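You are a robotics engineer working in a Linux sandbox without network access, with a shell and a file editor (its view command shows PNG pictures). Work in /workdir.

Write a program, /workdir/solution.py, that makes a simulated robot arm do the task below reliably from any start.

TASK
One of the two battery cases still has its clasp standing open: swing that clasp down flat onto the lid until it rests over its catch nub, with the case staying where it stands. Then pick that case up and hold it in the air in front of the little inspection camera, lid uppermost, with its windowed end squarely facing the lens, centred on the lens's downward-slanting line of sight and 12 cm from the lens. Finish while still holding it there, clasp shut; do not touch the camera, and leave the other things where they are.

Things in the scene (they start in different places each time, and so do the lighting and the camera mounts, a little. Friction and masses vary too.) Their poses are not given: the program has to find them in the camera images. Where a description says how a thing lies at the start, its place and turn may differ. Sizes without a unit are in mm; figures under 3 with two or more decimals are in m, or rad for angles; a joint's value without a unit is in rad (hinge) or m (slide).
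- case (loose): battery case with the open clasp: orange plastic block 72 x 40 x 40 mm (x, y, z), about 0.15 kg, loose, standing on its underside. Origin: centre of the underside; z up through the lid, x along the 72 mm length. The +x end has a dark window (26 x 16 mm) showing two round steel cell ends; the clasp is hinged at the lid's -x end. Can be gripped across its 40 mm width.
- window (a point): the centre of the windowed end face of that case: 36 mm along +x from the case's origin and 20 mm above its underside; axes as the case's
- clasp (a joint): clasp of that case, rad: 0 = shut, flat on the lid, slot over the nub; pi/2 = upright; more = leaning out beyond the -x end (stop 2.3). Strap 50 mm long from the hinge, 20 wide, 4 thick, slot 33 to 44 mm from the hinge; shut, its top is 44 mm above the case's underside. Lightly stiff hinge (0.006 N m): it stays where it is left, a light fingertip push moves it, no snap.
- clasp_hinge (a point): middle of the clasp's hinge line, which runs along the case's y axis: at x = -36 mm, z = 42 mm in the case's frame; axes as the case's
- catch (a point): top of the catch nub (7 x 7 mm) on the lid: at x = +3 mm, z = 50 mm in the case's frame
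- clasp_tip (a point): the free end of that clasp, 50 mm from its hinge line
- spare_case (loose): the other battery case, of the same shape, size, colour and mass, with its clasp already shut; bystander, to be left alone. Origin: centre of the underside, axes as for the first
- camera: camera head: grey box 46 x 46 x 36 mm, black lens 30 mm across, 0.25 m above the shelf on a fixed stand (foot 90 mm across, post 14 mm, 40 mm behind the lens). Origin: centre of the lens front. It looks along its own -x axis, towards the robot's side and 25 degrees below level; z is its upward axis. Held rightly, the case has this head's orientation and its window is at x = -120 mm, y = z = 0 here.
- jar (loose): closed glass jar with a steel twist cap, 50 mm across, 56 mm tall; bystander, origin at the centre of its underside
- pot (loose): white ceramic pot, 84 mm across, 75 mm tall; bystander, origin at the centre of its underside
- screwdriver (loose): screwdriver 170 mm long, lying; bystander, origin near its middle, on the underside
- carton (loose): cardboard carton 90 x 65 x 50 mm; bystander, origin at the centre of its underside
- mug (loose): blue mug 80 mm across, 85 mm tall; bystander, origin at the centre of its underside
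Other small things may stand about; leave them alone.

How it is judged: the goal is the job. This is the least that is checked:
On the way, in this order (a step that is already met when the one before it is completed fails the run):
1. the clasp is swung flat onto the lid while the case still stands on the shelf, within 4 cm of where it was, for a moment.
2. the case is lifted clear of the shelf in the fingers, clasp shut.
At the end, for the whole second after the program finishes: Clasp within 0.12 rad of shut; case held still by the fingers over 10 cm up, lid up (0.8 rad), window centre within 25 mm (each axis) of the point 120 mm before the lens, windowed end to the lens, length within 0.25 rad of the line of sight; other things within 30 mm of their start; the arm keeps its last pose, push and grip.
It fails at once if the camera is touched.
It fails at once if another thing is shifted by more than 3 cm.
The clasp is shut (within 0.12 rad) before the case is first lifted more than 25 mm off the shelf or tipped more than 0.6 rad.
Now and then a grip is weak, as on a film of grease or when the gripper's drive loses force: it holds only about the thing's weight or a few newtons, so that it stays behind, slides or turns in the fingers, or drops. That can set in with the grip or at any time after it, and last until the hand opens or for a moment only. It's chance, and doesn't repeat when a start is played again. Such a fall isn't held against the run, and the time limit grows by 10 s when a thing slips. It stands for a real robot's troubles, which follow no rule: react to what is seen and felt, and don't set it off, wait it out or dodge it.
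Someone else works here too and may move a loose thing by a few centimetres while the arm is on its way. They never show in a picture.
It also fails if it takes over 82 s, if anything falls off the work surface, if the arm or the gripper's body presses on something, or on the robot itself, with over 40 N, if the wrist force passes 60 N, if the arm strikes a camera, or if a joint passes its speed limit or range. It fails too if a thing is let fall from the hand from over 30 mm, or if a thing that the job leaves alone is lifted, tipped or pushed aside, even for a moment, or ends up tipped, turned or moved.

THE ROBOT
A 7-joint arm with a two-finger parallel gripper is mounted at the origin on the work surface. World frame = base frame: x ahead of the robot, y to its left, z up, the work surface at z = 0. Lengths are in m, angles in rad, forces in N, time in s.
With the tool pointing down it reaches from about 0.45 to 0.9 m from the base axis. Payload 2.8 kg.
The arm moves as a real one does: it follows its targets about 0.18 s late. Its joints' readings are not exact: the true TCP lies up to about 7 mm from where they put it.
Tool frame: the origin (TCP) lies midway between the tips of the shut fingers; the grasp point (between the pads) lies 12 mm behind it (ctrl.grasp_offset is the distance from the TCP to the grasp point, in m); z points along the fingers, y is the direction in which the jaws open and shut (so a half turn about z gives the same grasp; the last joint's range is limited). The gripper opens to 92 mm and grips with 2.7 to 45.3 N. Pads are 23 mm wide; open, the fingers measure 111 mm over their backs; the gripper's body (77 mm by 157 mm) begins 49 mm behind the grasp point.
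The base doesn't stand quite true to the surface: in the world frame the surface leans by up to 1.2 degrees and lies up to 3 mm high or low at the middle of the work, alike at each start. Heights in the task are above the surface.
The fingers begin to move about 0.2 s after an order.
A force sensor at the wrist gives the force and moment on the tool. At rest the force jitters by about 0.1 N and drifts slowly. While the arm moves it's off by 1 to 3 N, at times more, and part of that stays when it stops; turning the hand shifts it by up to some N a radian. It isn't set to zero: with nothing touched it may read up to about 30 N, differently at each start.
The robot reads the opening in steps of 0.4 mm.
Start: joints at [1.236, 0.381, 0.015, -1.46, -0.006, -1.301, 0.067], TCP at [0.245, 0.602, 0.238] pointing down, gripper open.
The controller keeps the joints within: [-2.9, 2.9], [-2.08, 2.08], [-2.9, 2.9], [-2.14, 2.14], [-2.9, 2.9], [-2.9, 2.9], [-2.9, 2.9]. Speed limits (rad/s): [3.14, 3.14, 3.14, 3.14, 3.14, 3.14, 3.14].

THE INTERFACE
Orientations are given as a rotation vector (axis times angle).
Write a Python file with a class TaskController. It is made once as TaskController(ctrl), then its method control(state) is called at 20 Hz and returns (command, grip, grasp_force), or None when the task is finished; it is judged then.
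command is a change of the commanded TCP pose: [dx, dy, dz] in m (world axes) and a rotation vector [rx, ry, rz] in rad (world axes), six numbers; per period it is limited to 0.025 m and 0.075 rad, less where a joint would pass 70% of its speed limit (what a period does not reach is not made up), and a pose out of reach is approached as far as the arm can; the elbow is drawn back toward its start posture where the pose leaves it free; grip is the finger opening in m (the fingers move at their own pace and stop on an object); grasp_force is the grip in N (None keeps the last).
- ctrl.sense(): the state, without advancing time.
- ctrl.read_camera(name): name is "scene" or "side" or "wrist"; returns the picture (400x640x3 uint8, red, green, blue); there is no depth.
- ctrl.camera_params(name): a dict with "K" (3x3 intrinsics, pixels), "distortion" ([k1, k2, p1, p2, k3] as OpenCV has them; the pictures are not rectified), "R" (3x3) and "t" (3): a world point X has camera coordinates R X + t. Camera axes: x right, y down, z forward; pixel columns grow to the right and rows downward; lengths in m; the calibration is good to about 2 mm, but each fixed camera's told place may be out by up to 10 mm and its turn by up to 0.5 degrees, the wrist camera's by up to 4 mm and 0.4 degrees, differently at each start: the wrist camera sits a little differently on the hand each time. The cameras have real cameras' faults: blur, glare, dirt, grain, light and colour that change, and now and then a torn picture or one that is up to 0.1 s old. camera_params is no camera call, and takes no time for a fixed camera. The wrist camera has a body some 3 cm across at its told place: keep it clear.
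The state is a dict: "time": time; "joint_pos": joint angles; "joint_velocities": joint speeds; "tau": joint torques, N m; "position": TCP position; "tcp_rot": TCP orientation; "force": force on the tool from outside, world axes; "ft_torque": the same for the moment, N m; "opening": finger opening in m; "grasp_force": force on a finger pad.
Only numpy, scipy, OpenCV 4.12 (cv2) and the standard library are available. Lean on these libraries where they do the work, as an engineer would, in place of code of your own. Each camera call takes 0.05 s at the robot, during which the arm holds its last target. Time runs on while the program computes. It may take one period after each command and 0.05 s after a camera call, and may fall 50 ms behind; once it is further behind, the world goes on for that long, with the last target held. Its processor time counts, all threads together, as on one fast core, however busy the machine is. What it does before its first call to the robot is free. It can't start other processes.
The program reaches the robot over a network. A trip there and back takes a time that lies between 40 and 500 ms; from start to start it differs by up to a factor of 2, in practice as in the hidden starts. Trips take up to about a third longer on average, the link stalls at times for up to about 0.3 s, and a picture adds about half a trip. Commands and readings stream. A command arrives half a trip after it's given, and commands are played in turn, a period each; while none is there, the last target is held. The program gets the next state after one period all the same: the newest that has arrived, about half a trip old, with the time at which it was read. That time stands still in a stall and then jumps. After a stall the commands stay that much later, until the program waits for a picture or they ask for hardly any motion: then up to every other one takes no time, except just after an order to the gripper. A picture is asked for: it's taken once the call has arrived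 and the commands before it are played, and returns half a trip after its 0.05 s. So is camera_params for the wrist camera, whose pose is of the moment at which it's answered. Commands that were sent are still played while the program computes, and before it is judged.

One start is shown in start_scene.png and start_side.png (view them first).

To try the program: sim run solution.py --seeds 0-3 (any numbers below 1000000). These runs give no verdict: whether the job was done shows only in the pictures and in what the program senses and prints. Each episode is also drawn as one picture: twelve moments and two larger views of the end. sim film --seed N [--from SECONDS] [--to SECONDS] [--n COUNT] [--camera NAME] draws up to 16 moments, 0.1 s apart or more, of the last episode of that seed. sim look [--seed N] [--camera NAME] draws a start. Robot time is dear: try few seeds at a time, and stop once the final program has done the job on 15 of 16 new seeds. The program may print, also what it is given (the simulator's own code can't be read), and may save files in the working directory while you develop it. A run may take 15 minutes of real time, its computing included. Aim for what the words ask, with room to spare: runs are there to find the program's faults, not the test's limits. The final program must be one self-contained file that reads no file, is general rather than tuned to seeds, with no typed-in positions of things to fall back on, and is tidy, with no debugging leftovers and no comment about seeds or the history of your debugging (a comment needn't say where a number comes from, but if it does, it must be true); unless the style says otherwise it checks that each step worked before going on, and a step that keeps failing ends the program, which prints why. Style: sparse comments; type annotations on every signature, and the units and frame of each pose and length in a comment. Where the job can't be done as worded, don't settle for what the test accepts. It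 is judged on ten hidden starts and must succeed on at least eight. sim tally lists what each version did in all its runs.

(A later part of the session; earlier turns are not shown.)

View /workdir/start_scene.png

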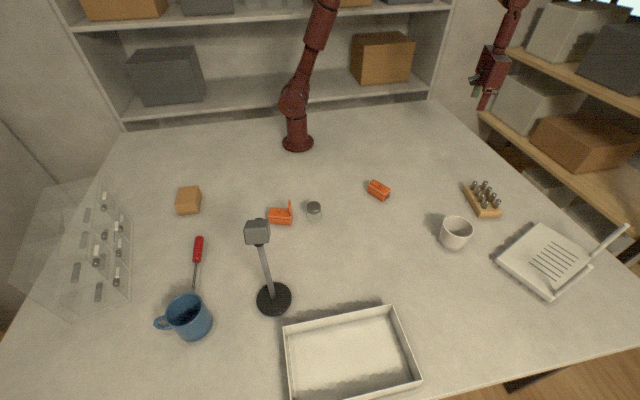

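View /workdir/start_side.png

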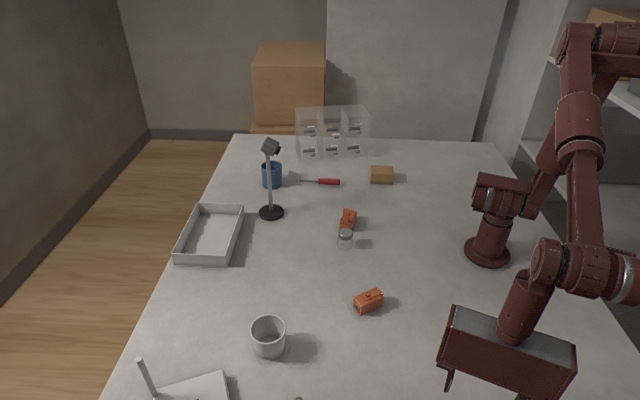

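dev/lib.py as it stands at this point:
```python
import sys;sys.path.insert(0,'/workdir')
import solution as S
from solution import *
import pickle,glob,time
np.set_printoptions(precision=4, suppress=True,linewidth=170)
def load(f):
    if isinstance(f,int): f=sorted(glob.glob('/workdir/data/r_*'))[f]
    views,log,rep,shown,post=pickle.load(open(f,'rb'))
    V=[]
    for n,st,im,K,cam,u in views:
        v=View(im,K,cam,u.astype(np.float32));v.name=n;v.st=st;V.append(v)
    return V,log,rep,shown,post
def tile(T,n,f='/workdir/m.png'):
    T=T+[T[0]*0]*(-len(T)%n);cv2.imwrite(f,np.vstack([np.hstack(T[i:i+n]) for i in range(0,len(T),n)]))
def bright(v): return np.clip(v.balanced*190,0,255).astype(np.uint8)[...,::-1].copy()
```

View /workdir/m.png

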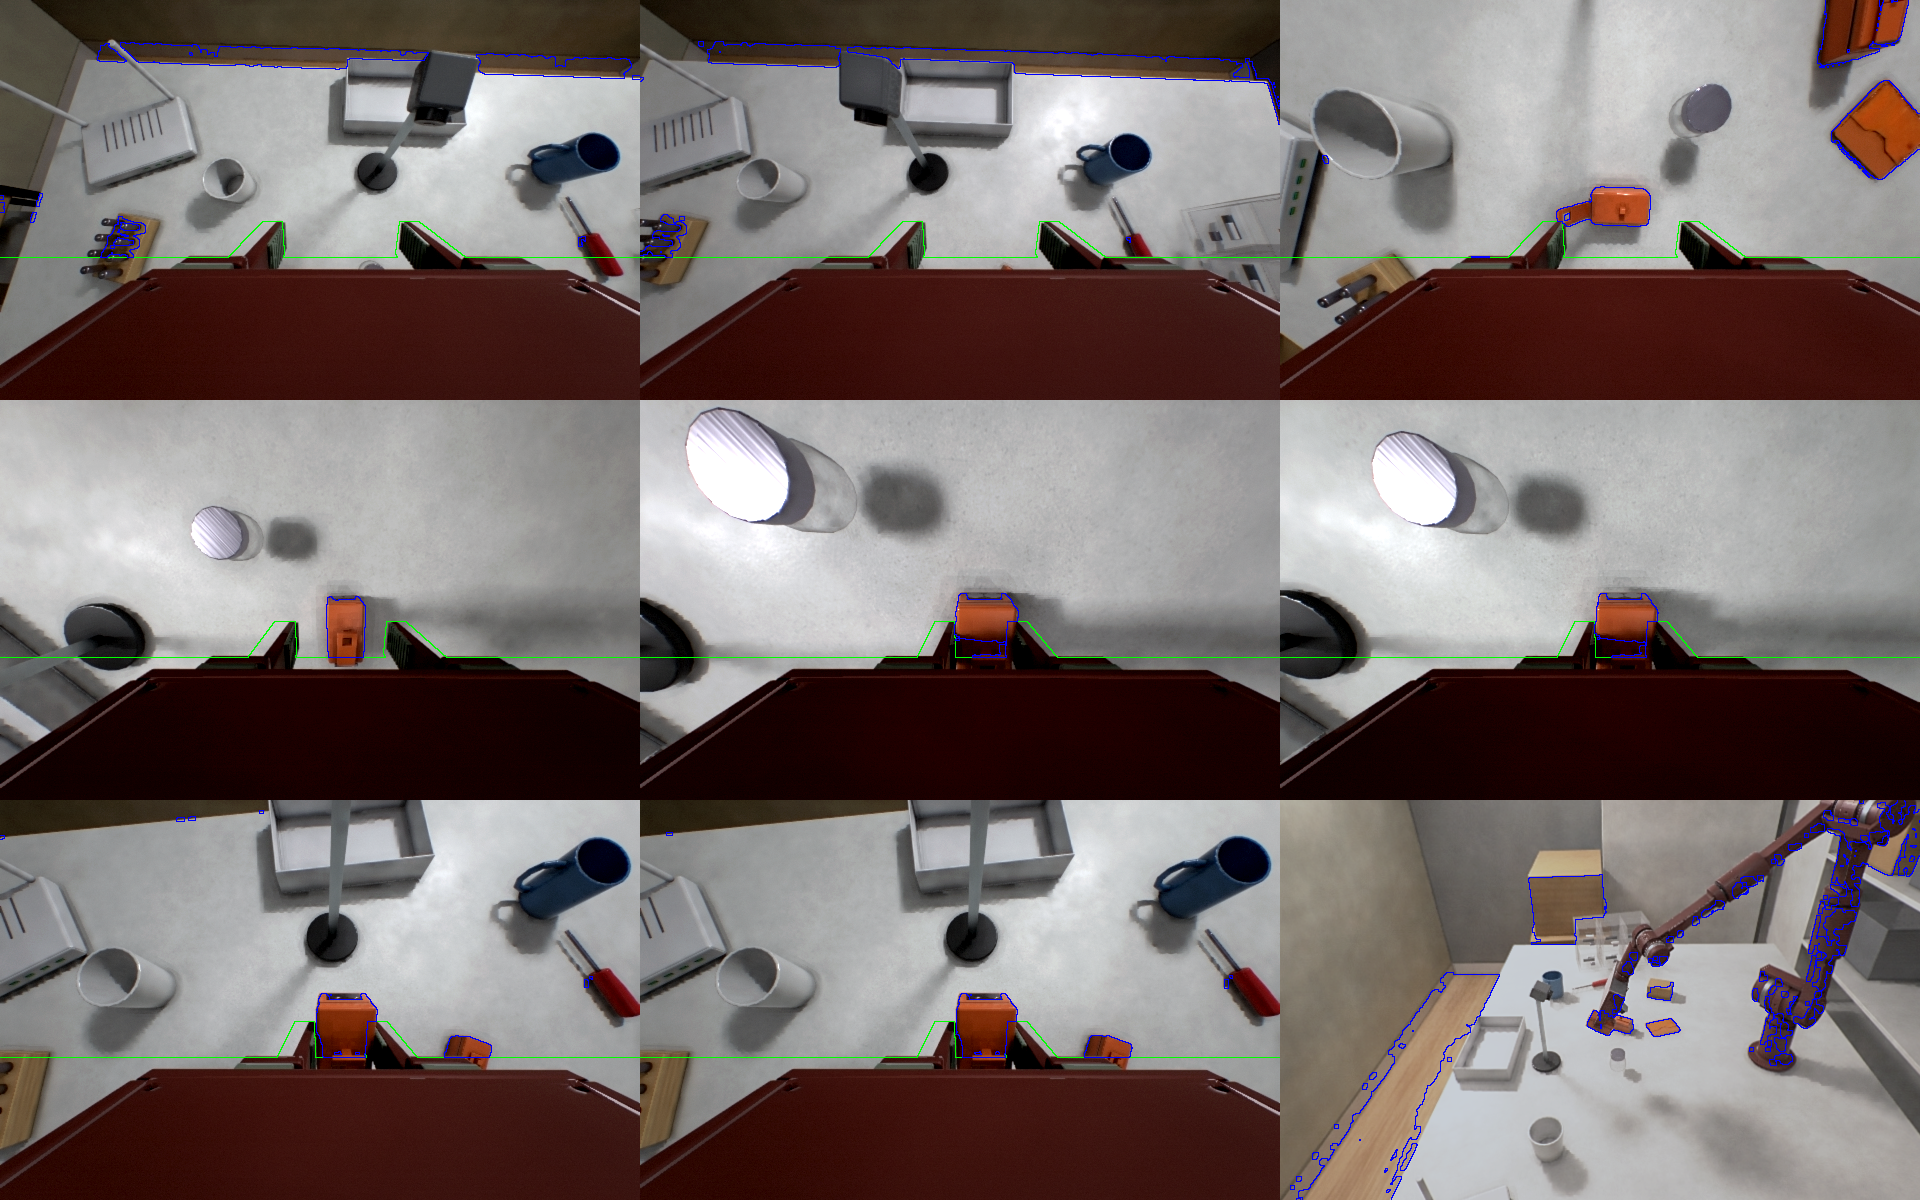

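```bash
cd /workdir; cat >> dev/lib.py <<'E'
def headpic(v,h,z=6,r=40):
    e=v.project(apply(h,head_edges(apply(np.linalg.inv(h),v.camera[:3,3]))));c=e.mean((0,1)).astype(int)-r
    im=cv2.warpAffine((np.clip(v.balanced*.8,0,1)**.6*255).astype(np.uint8)[...,::-1],np.array([[z,0,-z*c[0]],[0,z,-z*c[1]]],float),(2*r*z,2*r*z),flags=cv2.INTER_CUBIC)
    cv2.polylines(im,((e-c)*z).astype(np.int32),False,(0,255,0));return im
def head_of(shown): return shown@np.linalg.inv(pose(np.array([-SHOW_DISTANCE,0,0])-WINDOW))
E
python3 - <<'E'
import sys;sys.path.insert(0,'dev')
from lib import *
V,log,rep,shown,post=load(-1)
h=head_of(shown)
T=[headpic(v,h) for v in V[:4]]
p=find_stand(V[:2]);print(p)
for L in (.008,.010,.012,.014,.017):
  for R in (.002,.004):
    S.LENS_LENGTH=L;S.HEAD_ROUNDING=R;S.HEAD_CENTRE=np.array([L+.023,0,0]);h,s=fit_head(V[2:4],p);print(L,R,h[:3,3],heading(h),s)
    if L==.012 and R==.004:T+=[headpic(v,h) for v in V[:4]]
tile(T,4)
E
```

View /workdir/m.png

```text
[0.684 0.038]
0.008 0.002 [0.6643 0.0388 0.2415] -0.12164792032855803 0.40077630133783065
0.008 0.004 [0.6575 0.0445 0.2502] -0.14024513691695706 0.4353325247425732
0.01 0.002 [0.6665 0.0368 0.2373] -0.12128624975287271 0.4251767664371052
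0.01 0.004 [0.6561 0.0439 0.2497] -0.11235625431913729 0.44161010940098233
0.012 0.002 [0.6645 0.037  0.2365] -0.1256878738484768 0.4439937445227017
0.012 0.004 [0.6556 0.044  0.2489] -0.1020430055693856 0.4316691527696018
0.014 0.002 [0.6635 0.0371 0.2354] -0.1258237214458879 0.44236646996546175
0.014 0.004 [0.6602 0.0394 0.2396] -0.13409906039818373 0.4325498639438088
0.017 0.002 [0.6603 0.0376 0.2342] -0.12610031409038036 0.4037612770178307
0.017 0.004 [0.658  0.0399 0.2376] -0.1437026577754866 0.4096706852312785
```

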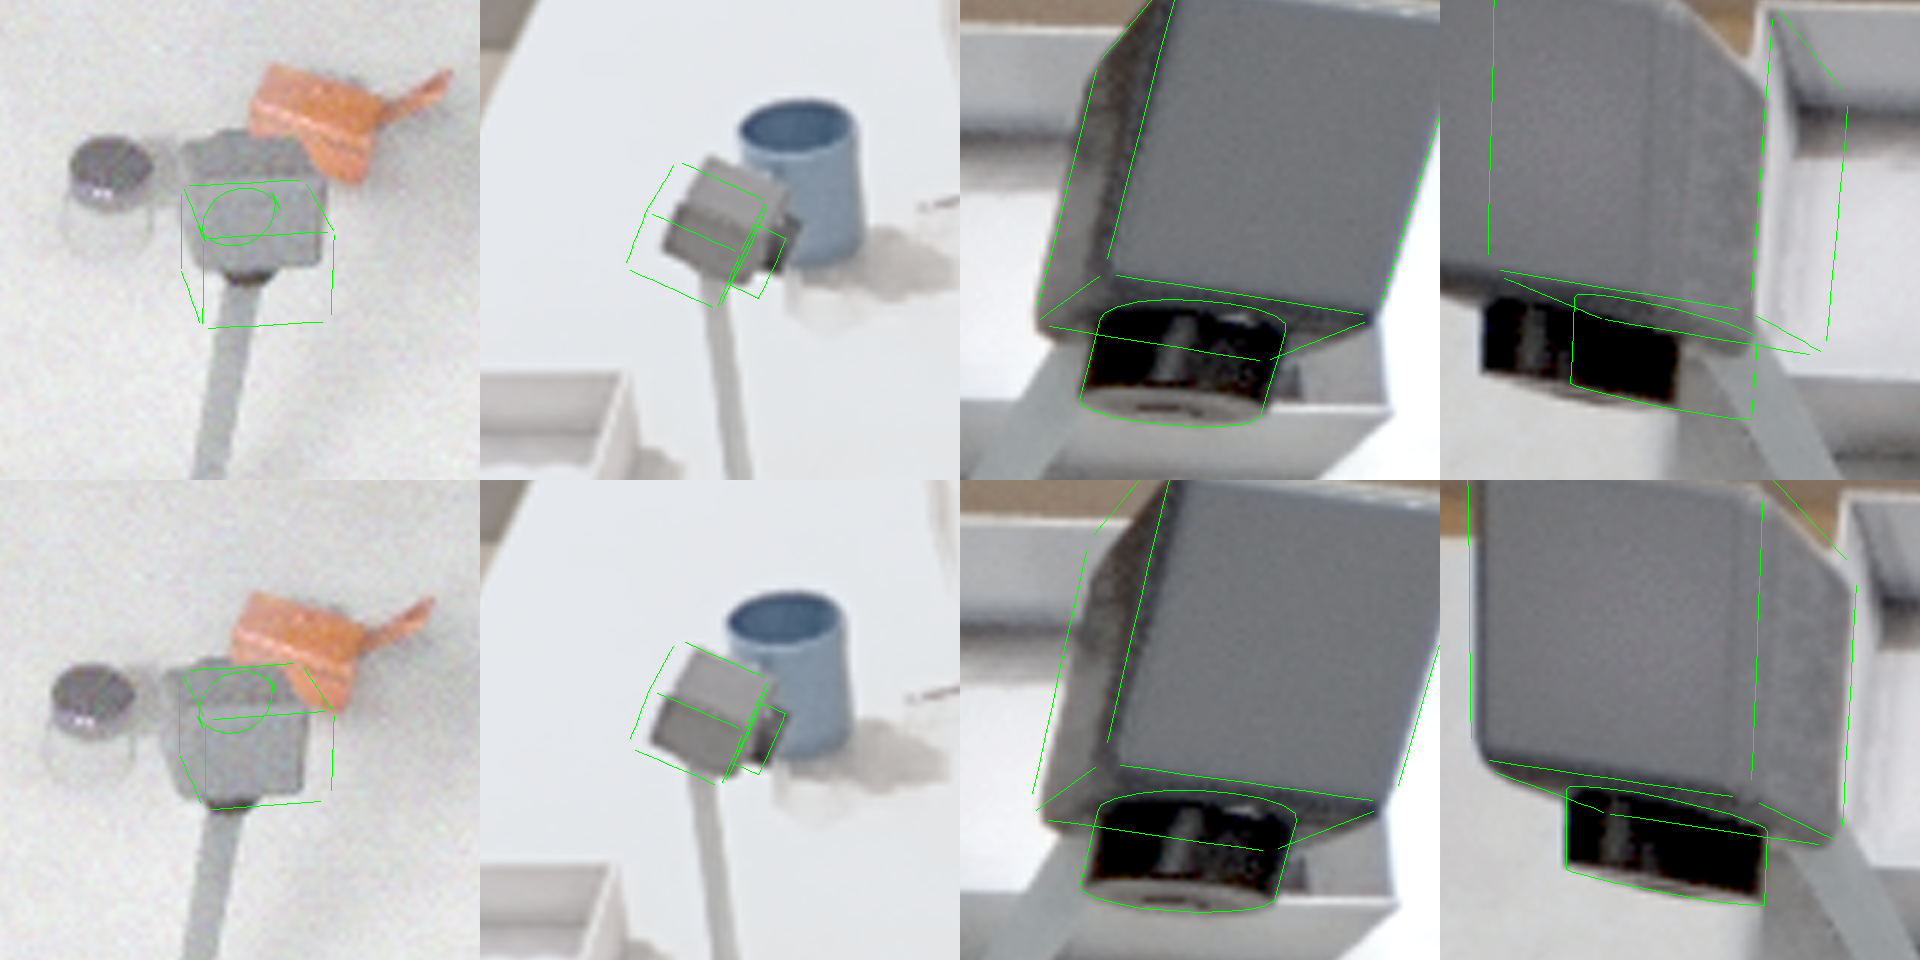

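```bash
cd /workdir; cat > dev/dims.py <<'E'
import sys;sys.path.insert(0,'dev')
from lib import *
V,log,rep,shown,post=load(int(sys.argv[1]))
W=V[2:4];M=[edge_strength(v,0.7) for v in W]
def setd(x):
    S.HEAD_SIZE=x[4:7];S.LENS_LENGTH=x[7];S.LENS_RADIUS=x[8];S.HEAD_ROUNDING=abs(x[9]);S.HEAD_CENTRE=np.array([x[7]+x[4]/2,0,0])
def sc(x):
    setd(x);h=head_pose(x[:4]);t=[]
    for v,m in zip(W,M):
        p=v.project(apply(h,head_edges(apply(np.linalg.inv(h),v.camera[:3,3]))));du,dv=(p[:,1]-p[:,0]).T;val=sample(m,p.mean(1)[None])[0]
        t.append((0.7*(val[:,1]*(dv*dv-du*du)-val[:,2]*2*du*dv)/(du*du+dv*dv+1e-9)+.3*val[:,0]).mean())
    return -np.mean(t)
h=head_of(shown);c=np.r_[post,0.25,heading(h)]
if len(sys.argv)>2:c=np.array([.6955,.040,.249,-.12])
w=np.array([.005,.004,.004,.08])
r=optimize.differential_evolution(sc,list(zip(c-w,c+w))+[(.036,.048),(.038,.048),(.028,.038),(.008,.016),(.013,.016),(0.0005,.005)],popsize=8,maxiter=120,seed=0,polish=False)
print(r.x,r.fun);setd(r.x);tile([headpic(v,head_pose(r.x[:4]),5,48) for v in V[:4]],4)
E
python3 dev/dims.py -1 x
```

View /workdir/m.png

```text
[ 0.696   0.0392  0.2504 -0.1096  0.0417  0.0443  0.0332  0.0114  0.0141  0.0039] -0.5290714503961138
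```

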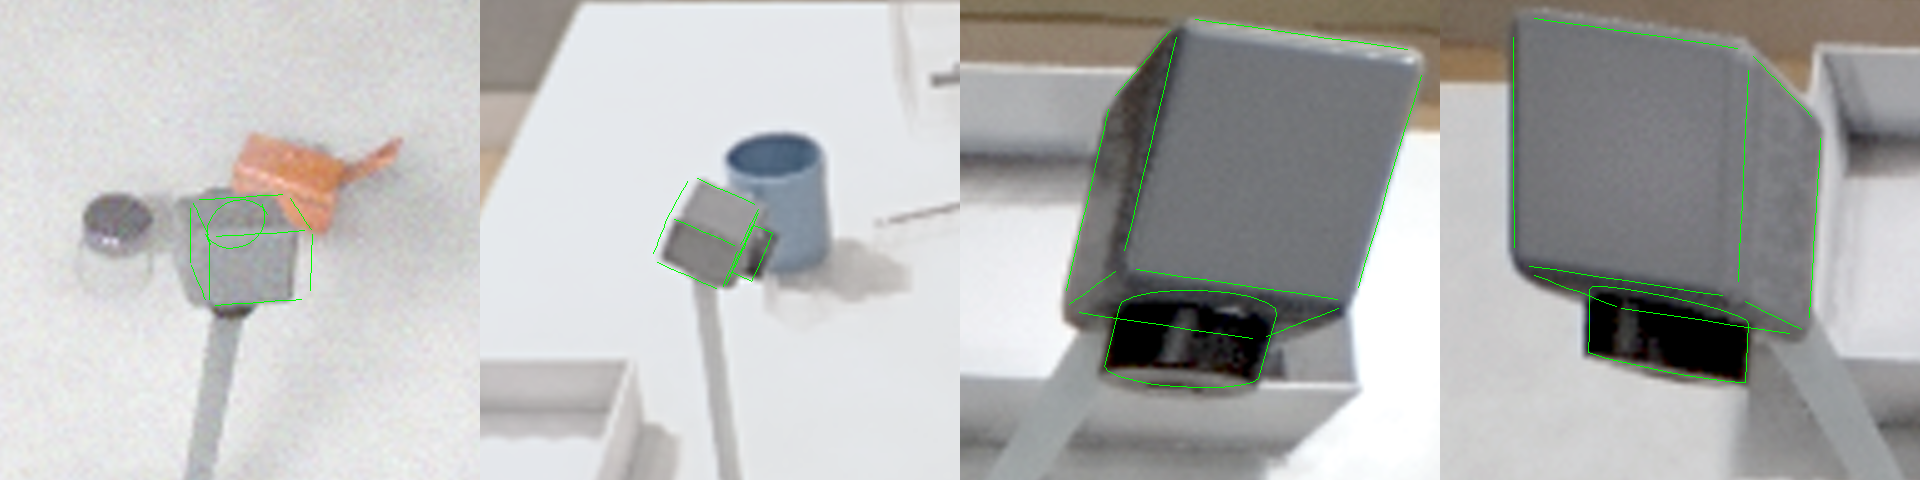

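```bash
cd /workdir; python3 - <<'E'
import sys;sys.path.insert(0,'dev')
from lib import *
V,log,rep,shown,post=load(-1)
T=[]
for v in (V[5],V[6],V[8]):
    b=cv2.GaussianBlur(v.balanced,(0,0),.8)[180:280,290:400];r,g,bl=cv2.split(b)
    T+=[cv2.resize(x,None,fx=4,fy=4,interpolation=0) for x in ((np.clip(b,0,1)**.6*255).astype(np.uint8)[...,::-1],*[cv2.applyColorMap((np.clip(m,0,1)*255).astype(np.uint8),cv2.COLORMAP_JET) for m in ((r-bl)/.5,(r-bl)/r,(g-bl)/np.maximum(r-bl,1e-3)/.5)])]
tile(T,4)
for s,t in log[::2]:
    if 22<s['time']<28: print('%.2f'%s['time'],s['position'],(t[:3,3]-s['position'])*1e3,s['force'].round(1),'%.4f %.1f'%(s['opening'],s['grasp_force']))
E
```

View /workdir/m.png

```text
22.29 [0.4318 0.1793 0.0902] [-0.5208  1.6174 -2.3443] [ 1.5 -7.  -1.3] 0.0701 0.0
22.40 [0.4319 0.1793 0.0902] [ 0.2786  5.5316 -8.6687] [ 1.5 -7.1 -1.2] 0.0701 0.0
22.48 [0.4319 0.1794 0.0902] [  1.6781  12.0915 -19.2166] [ 1.6 -7.1 -1.2] 0.0701 0.0
22.59 [0.4321 0.1795 0.0901] [  2.6205  17.1974 -27.4975] [ 1.3 -7.4 -1.1] 0.0701 0.0
22.68 [0.4331 0.1804 0.089 ] [  2.1457  18.9358 -30.6804] [ 1.3 -7.3 -1. ] 0.0701 0.0
22.78 [0.435  0.1843 0.0851] [  0.3434  15.3283 -27.255 ] [ 1.6 -7.2 -0.5] 0.0701 0.0
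22.88 [0.4352 0.1893 0.0769] [  0.1232  10.3565 -19.0594] [ 1.  -7.1 -1.4] 0.0701 0.0
23.00 [0.4356 0.1949 0.0669] [-0.2232  4.8159 -9.0542] [ 1.6 -7.  -2. ] 0.0701 0.0
23.10 [0.436  0.1976 0.0617] [-0.5991  2.0292 -3.8307] [ 1.6 -7.4 -1.8] 0.0701 0.0
23.19 [0.4362 0.1988 0.0594] [-0.8679  0.8514 -1.5651] [ 1.3 -6.9 -1.3] 0.0701 0.0
23.25 [0.4364 0.1991 0.0588] [-0.9904  0.5346 -3.9581] [ 1.3 -7.3 -1. ] 0.0701 0.0
23.39 [0.4365 0.1994 0.0583] [-1.1142  0.296  -9.4892] [ 1.4 -7.3 -0.9] 0.0701 0.0
23.47 [0.4365 0.1994 0.0582] [ -1.1136   0.2716 -15.4144] [ 1.5 -7.2 -1. ] 0.0701 0.0
23.60 [0.4365 0.1995 0.058 ] [ -1.1482   0.2061 -21.1081] [ 1.  -7.4 -0.8] 0.0701 0.0
23.68 [0.4366 0.1995 0.056 ] [ -1.2249   0.1254 -21.1581] [ 0.9 -7.5 -1.4] 0.0701 0.0
23.79 [0.4364 0.1995 0.0508] [ -1.0554   0.1569 -21.16  ] [ 1.3 -7.5 -1.7] 0.0701 0.0
23.86 [0.4364 0.1995 0.047 ] [ -0.9938   0.1849 -21.2581] [ 1.1 -6.9 -1.4] 0.0701 0.0
23.98 [0.4362 0.1994 0.0401] [ -0.8327   0.2839 -20.3647] [ 1.2 -7.5 -1.4] 0.0701 0.0
24.10 [0.4363 0.1994 0.0359] [ -0.9818   0.2461 -21.3581] [ 1.4 -7.6 -1.1] 0.0701 0.0
24.18 [0.4364 0.1994 0.0329] [ -0.9966   0.2185 -20.0794] [ 1.3 -7.4 -0.8] 0.0701 0.0
24.28 [0.4364 0.1995 0.0283] [ -1.0694   0.1593 -15.4931] [ 1.4 -7.1 -1. ] 0.0701 0.0
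24.40 [0.4364 0.1995 0.0221] [-1.0169  0.1655 -9.23  ] [ 1.5 -6.9 -1.2] 0.0701 0.0
24.49 [0.4362 0.1994 0.0176] [-0.8727  0.2527 -4.7279] [ 1.2 -7.6 -1.6] 0.0701 0.0
24.58 [0.4362 0.1994 0.0147] [-0.8496  0.2986 -1.9123] [ 1.5 -7.4 -1.6] 0.0701 0.0
24.69 [0.4363 0.1994 0.0135] [-0.9571  0.2631 -0.7117] [ 1.5 -7.2 -1.3] 0.0701 0.0
24.79 [0.4364 0.1995 0.0133] [-1.0193  0.2083 -0.4326] [ 1.6 -7.3 -1.3] 0.0701 0.0
24.85 [0.4364 0.1995 0.0132] [-1.0339  0.1899 -0.3777] [ 1.7 -7.4 -1.3] 0.0701 0.0
25.00 [0.4364 0.1995 0.0131] [-1.0181  0.1798 -0.3162] [ 1.5 -7.3 -1.3] 0.0701 0.0
25.10 [0.4364 0.1995 0.0131] [-1.0014  0.1824 -0.2878] [ 1.5 -7.4 -1.3] 0.0701 0.0
25.19 [0.4364 0.1995 0.0131] [-0.989   0.1884 -0.2684] [ 1.6 -7.4 -1.2] 0.0657 0.0
25.29 [0.4363 0.1995 0.0131] [-0.9831  0.1919 -0.2571] [ 1.5 -7.4 -1.4] 0.0443 0.0
25.38 [0.4364 0.1994 0.0131] [-1.0761  0.2495 -0.2762] [ 1.8 -7.4 -0.9] 0.0399 34.9
25.48 [0.4364 0.1994 0.0131] [-1.0742  0.2472 -0.2758] [ 1.8 -7.5 -0.8] 0.0399 34.9
25.58 [0.4364 0.1994 0.0131] [-1.0741  0.2493 -0.272 ] [ 1.6 -7.5 -0.7] 0.0399 34.9
25.69 [0.4364 0.1994 0.0131] [-1.0728  0.2468 -0.0607] [ 1.7 -7.5 -0.7] 0.0399 34.9
26.14 [0.4364 0.1994 0.0131] [-1.0736  0.2473  1.6328] [ 1.7 -7.5 -0.8] 0.0399 34.9
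26.23 [0.4364 0.1994 0.0131] [-1.0723  0.2469  5.0217] [ 1.7 -7.6 -0.7] 0.0399 34.9
26.34 [0.4364 0.1994 0.0131] [-1.0696  0.2461 10.1048] [ 1.6 -7.6 -0.7] 0.0399 34.9
26.44 [0.4364 0.1994 0.0131] [-1.0743  0.247  14.3387] [ 1.7 -7.5 -0.8] 0.0399 34.9
26.53 [0.4363 0.1994 0.0132] [-0.9808  0.2695 16.8072] [ 2.  -7.2 -3.1] 0.0399 34.9
26.64 [0.4337 0.1986 0.0154] [ 1.6707  1.049  15.4522] [ 1.1 -7.1 -3.3] 0.0399 34.9
26.73 [0.4339 0.1983 0.0195] [ 1.4522  1.3927 11.3133] [ 1.3 -7.5 -2.7] 0.0399 34.9
26.79 [0.4345 0.1985 0.0225] [0.8805 1.2136 8.3088] [ 0.6 -7.3 -2.7] 0.0399 34.9
26.94 [0.4356 0.1991 0.0283] [-0.2347  0.5914  2.4852] [ 1.6 -7.3 -2.6] 0.0399 34.9
27.43 [0.4362 0.1995 0.031 ] [-0.8583  0.2156  2.3308] [ 1.6 -7.3 -2.7] 0.0399 34.9
27.45 [0.4362 0.1995 0.031 ] [-0.8695  0.2152  9.7656] [ 1.5 -7.3 -2.7] 0.0399 34.9
27.67 [0.4363 0.1995 0.031 ] [-0.9296  0.2007 22.1169] [ 1.4 -7.4 -2.7] 0.0399 34.9
27.76 [0.4363 0.1995 0.031 ] [-0.9398  0.1955 39.4768] [ 1.5 -7.4 -2.8] 0.0399 34.9
27.85 [0.4363 0.1994 0.0312] [-0.9336  0.2224 59.2194] [ 1.5 -7.5 -3. ] 0.0399 34.9
27.96 [0.4361 0.1993 0.0331] [-0.7684  0.3628 76.5395] [ 1.9 -7.  -2.8] 0.0399 34.9
<stdin>:7: RuntimeWarning: invalid value encountered in divide
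<stdin>:7: RuntimeWarning: invalid value encountered in cast
```

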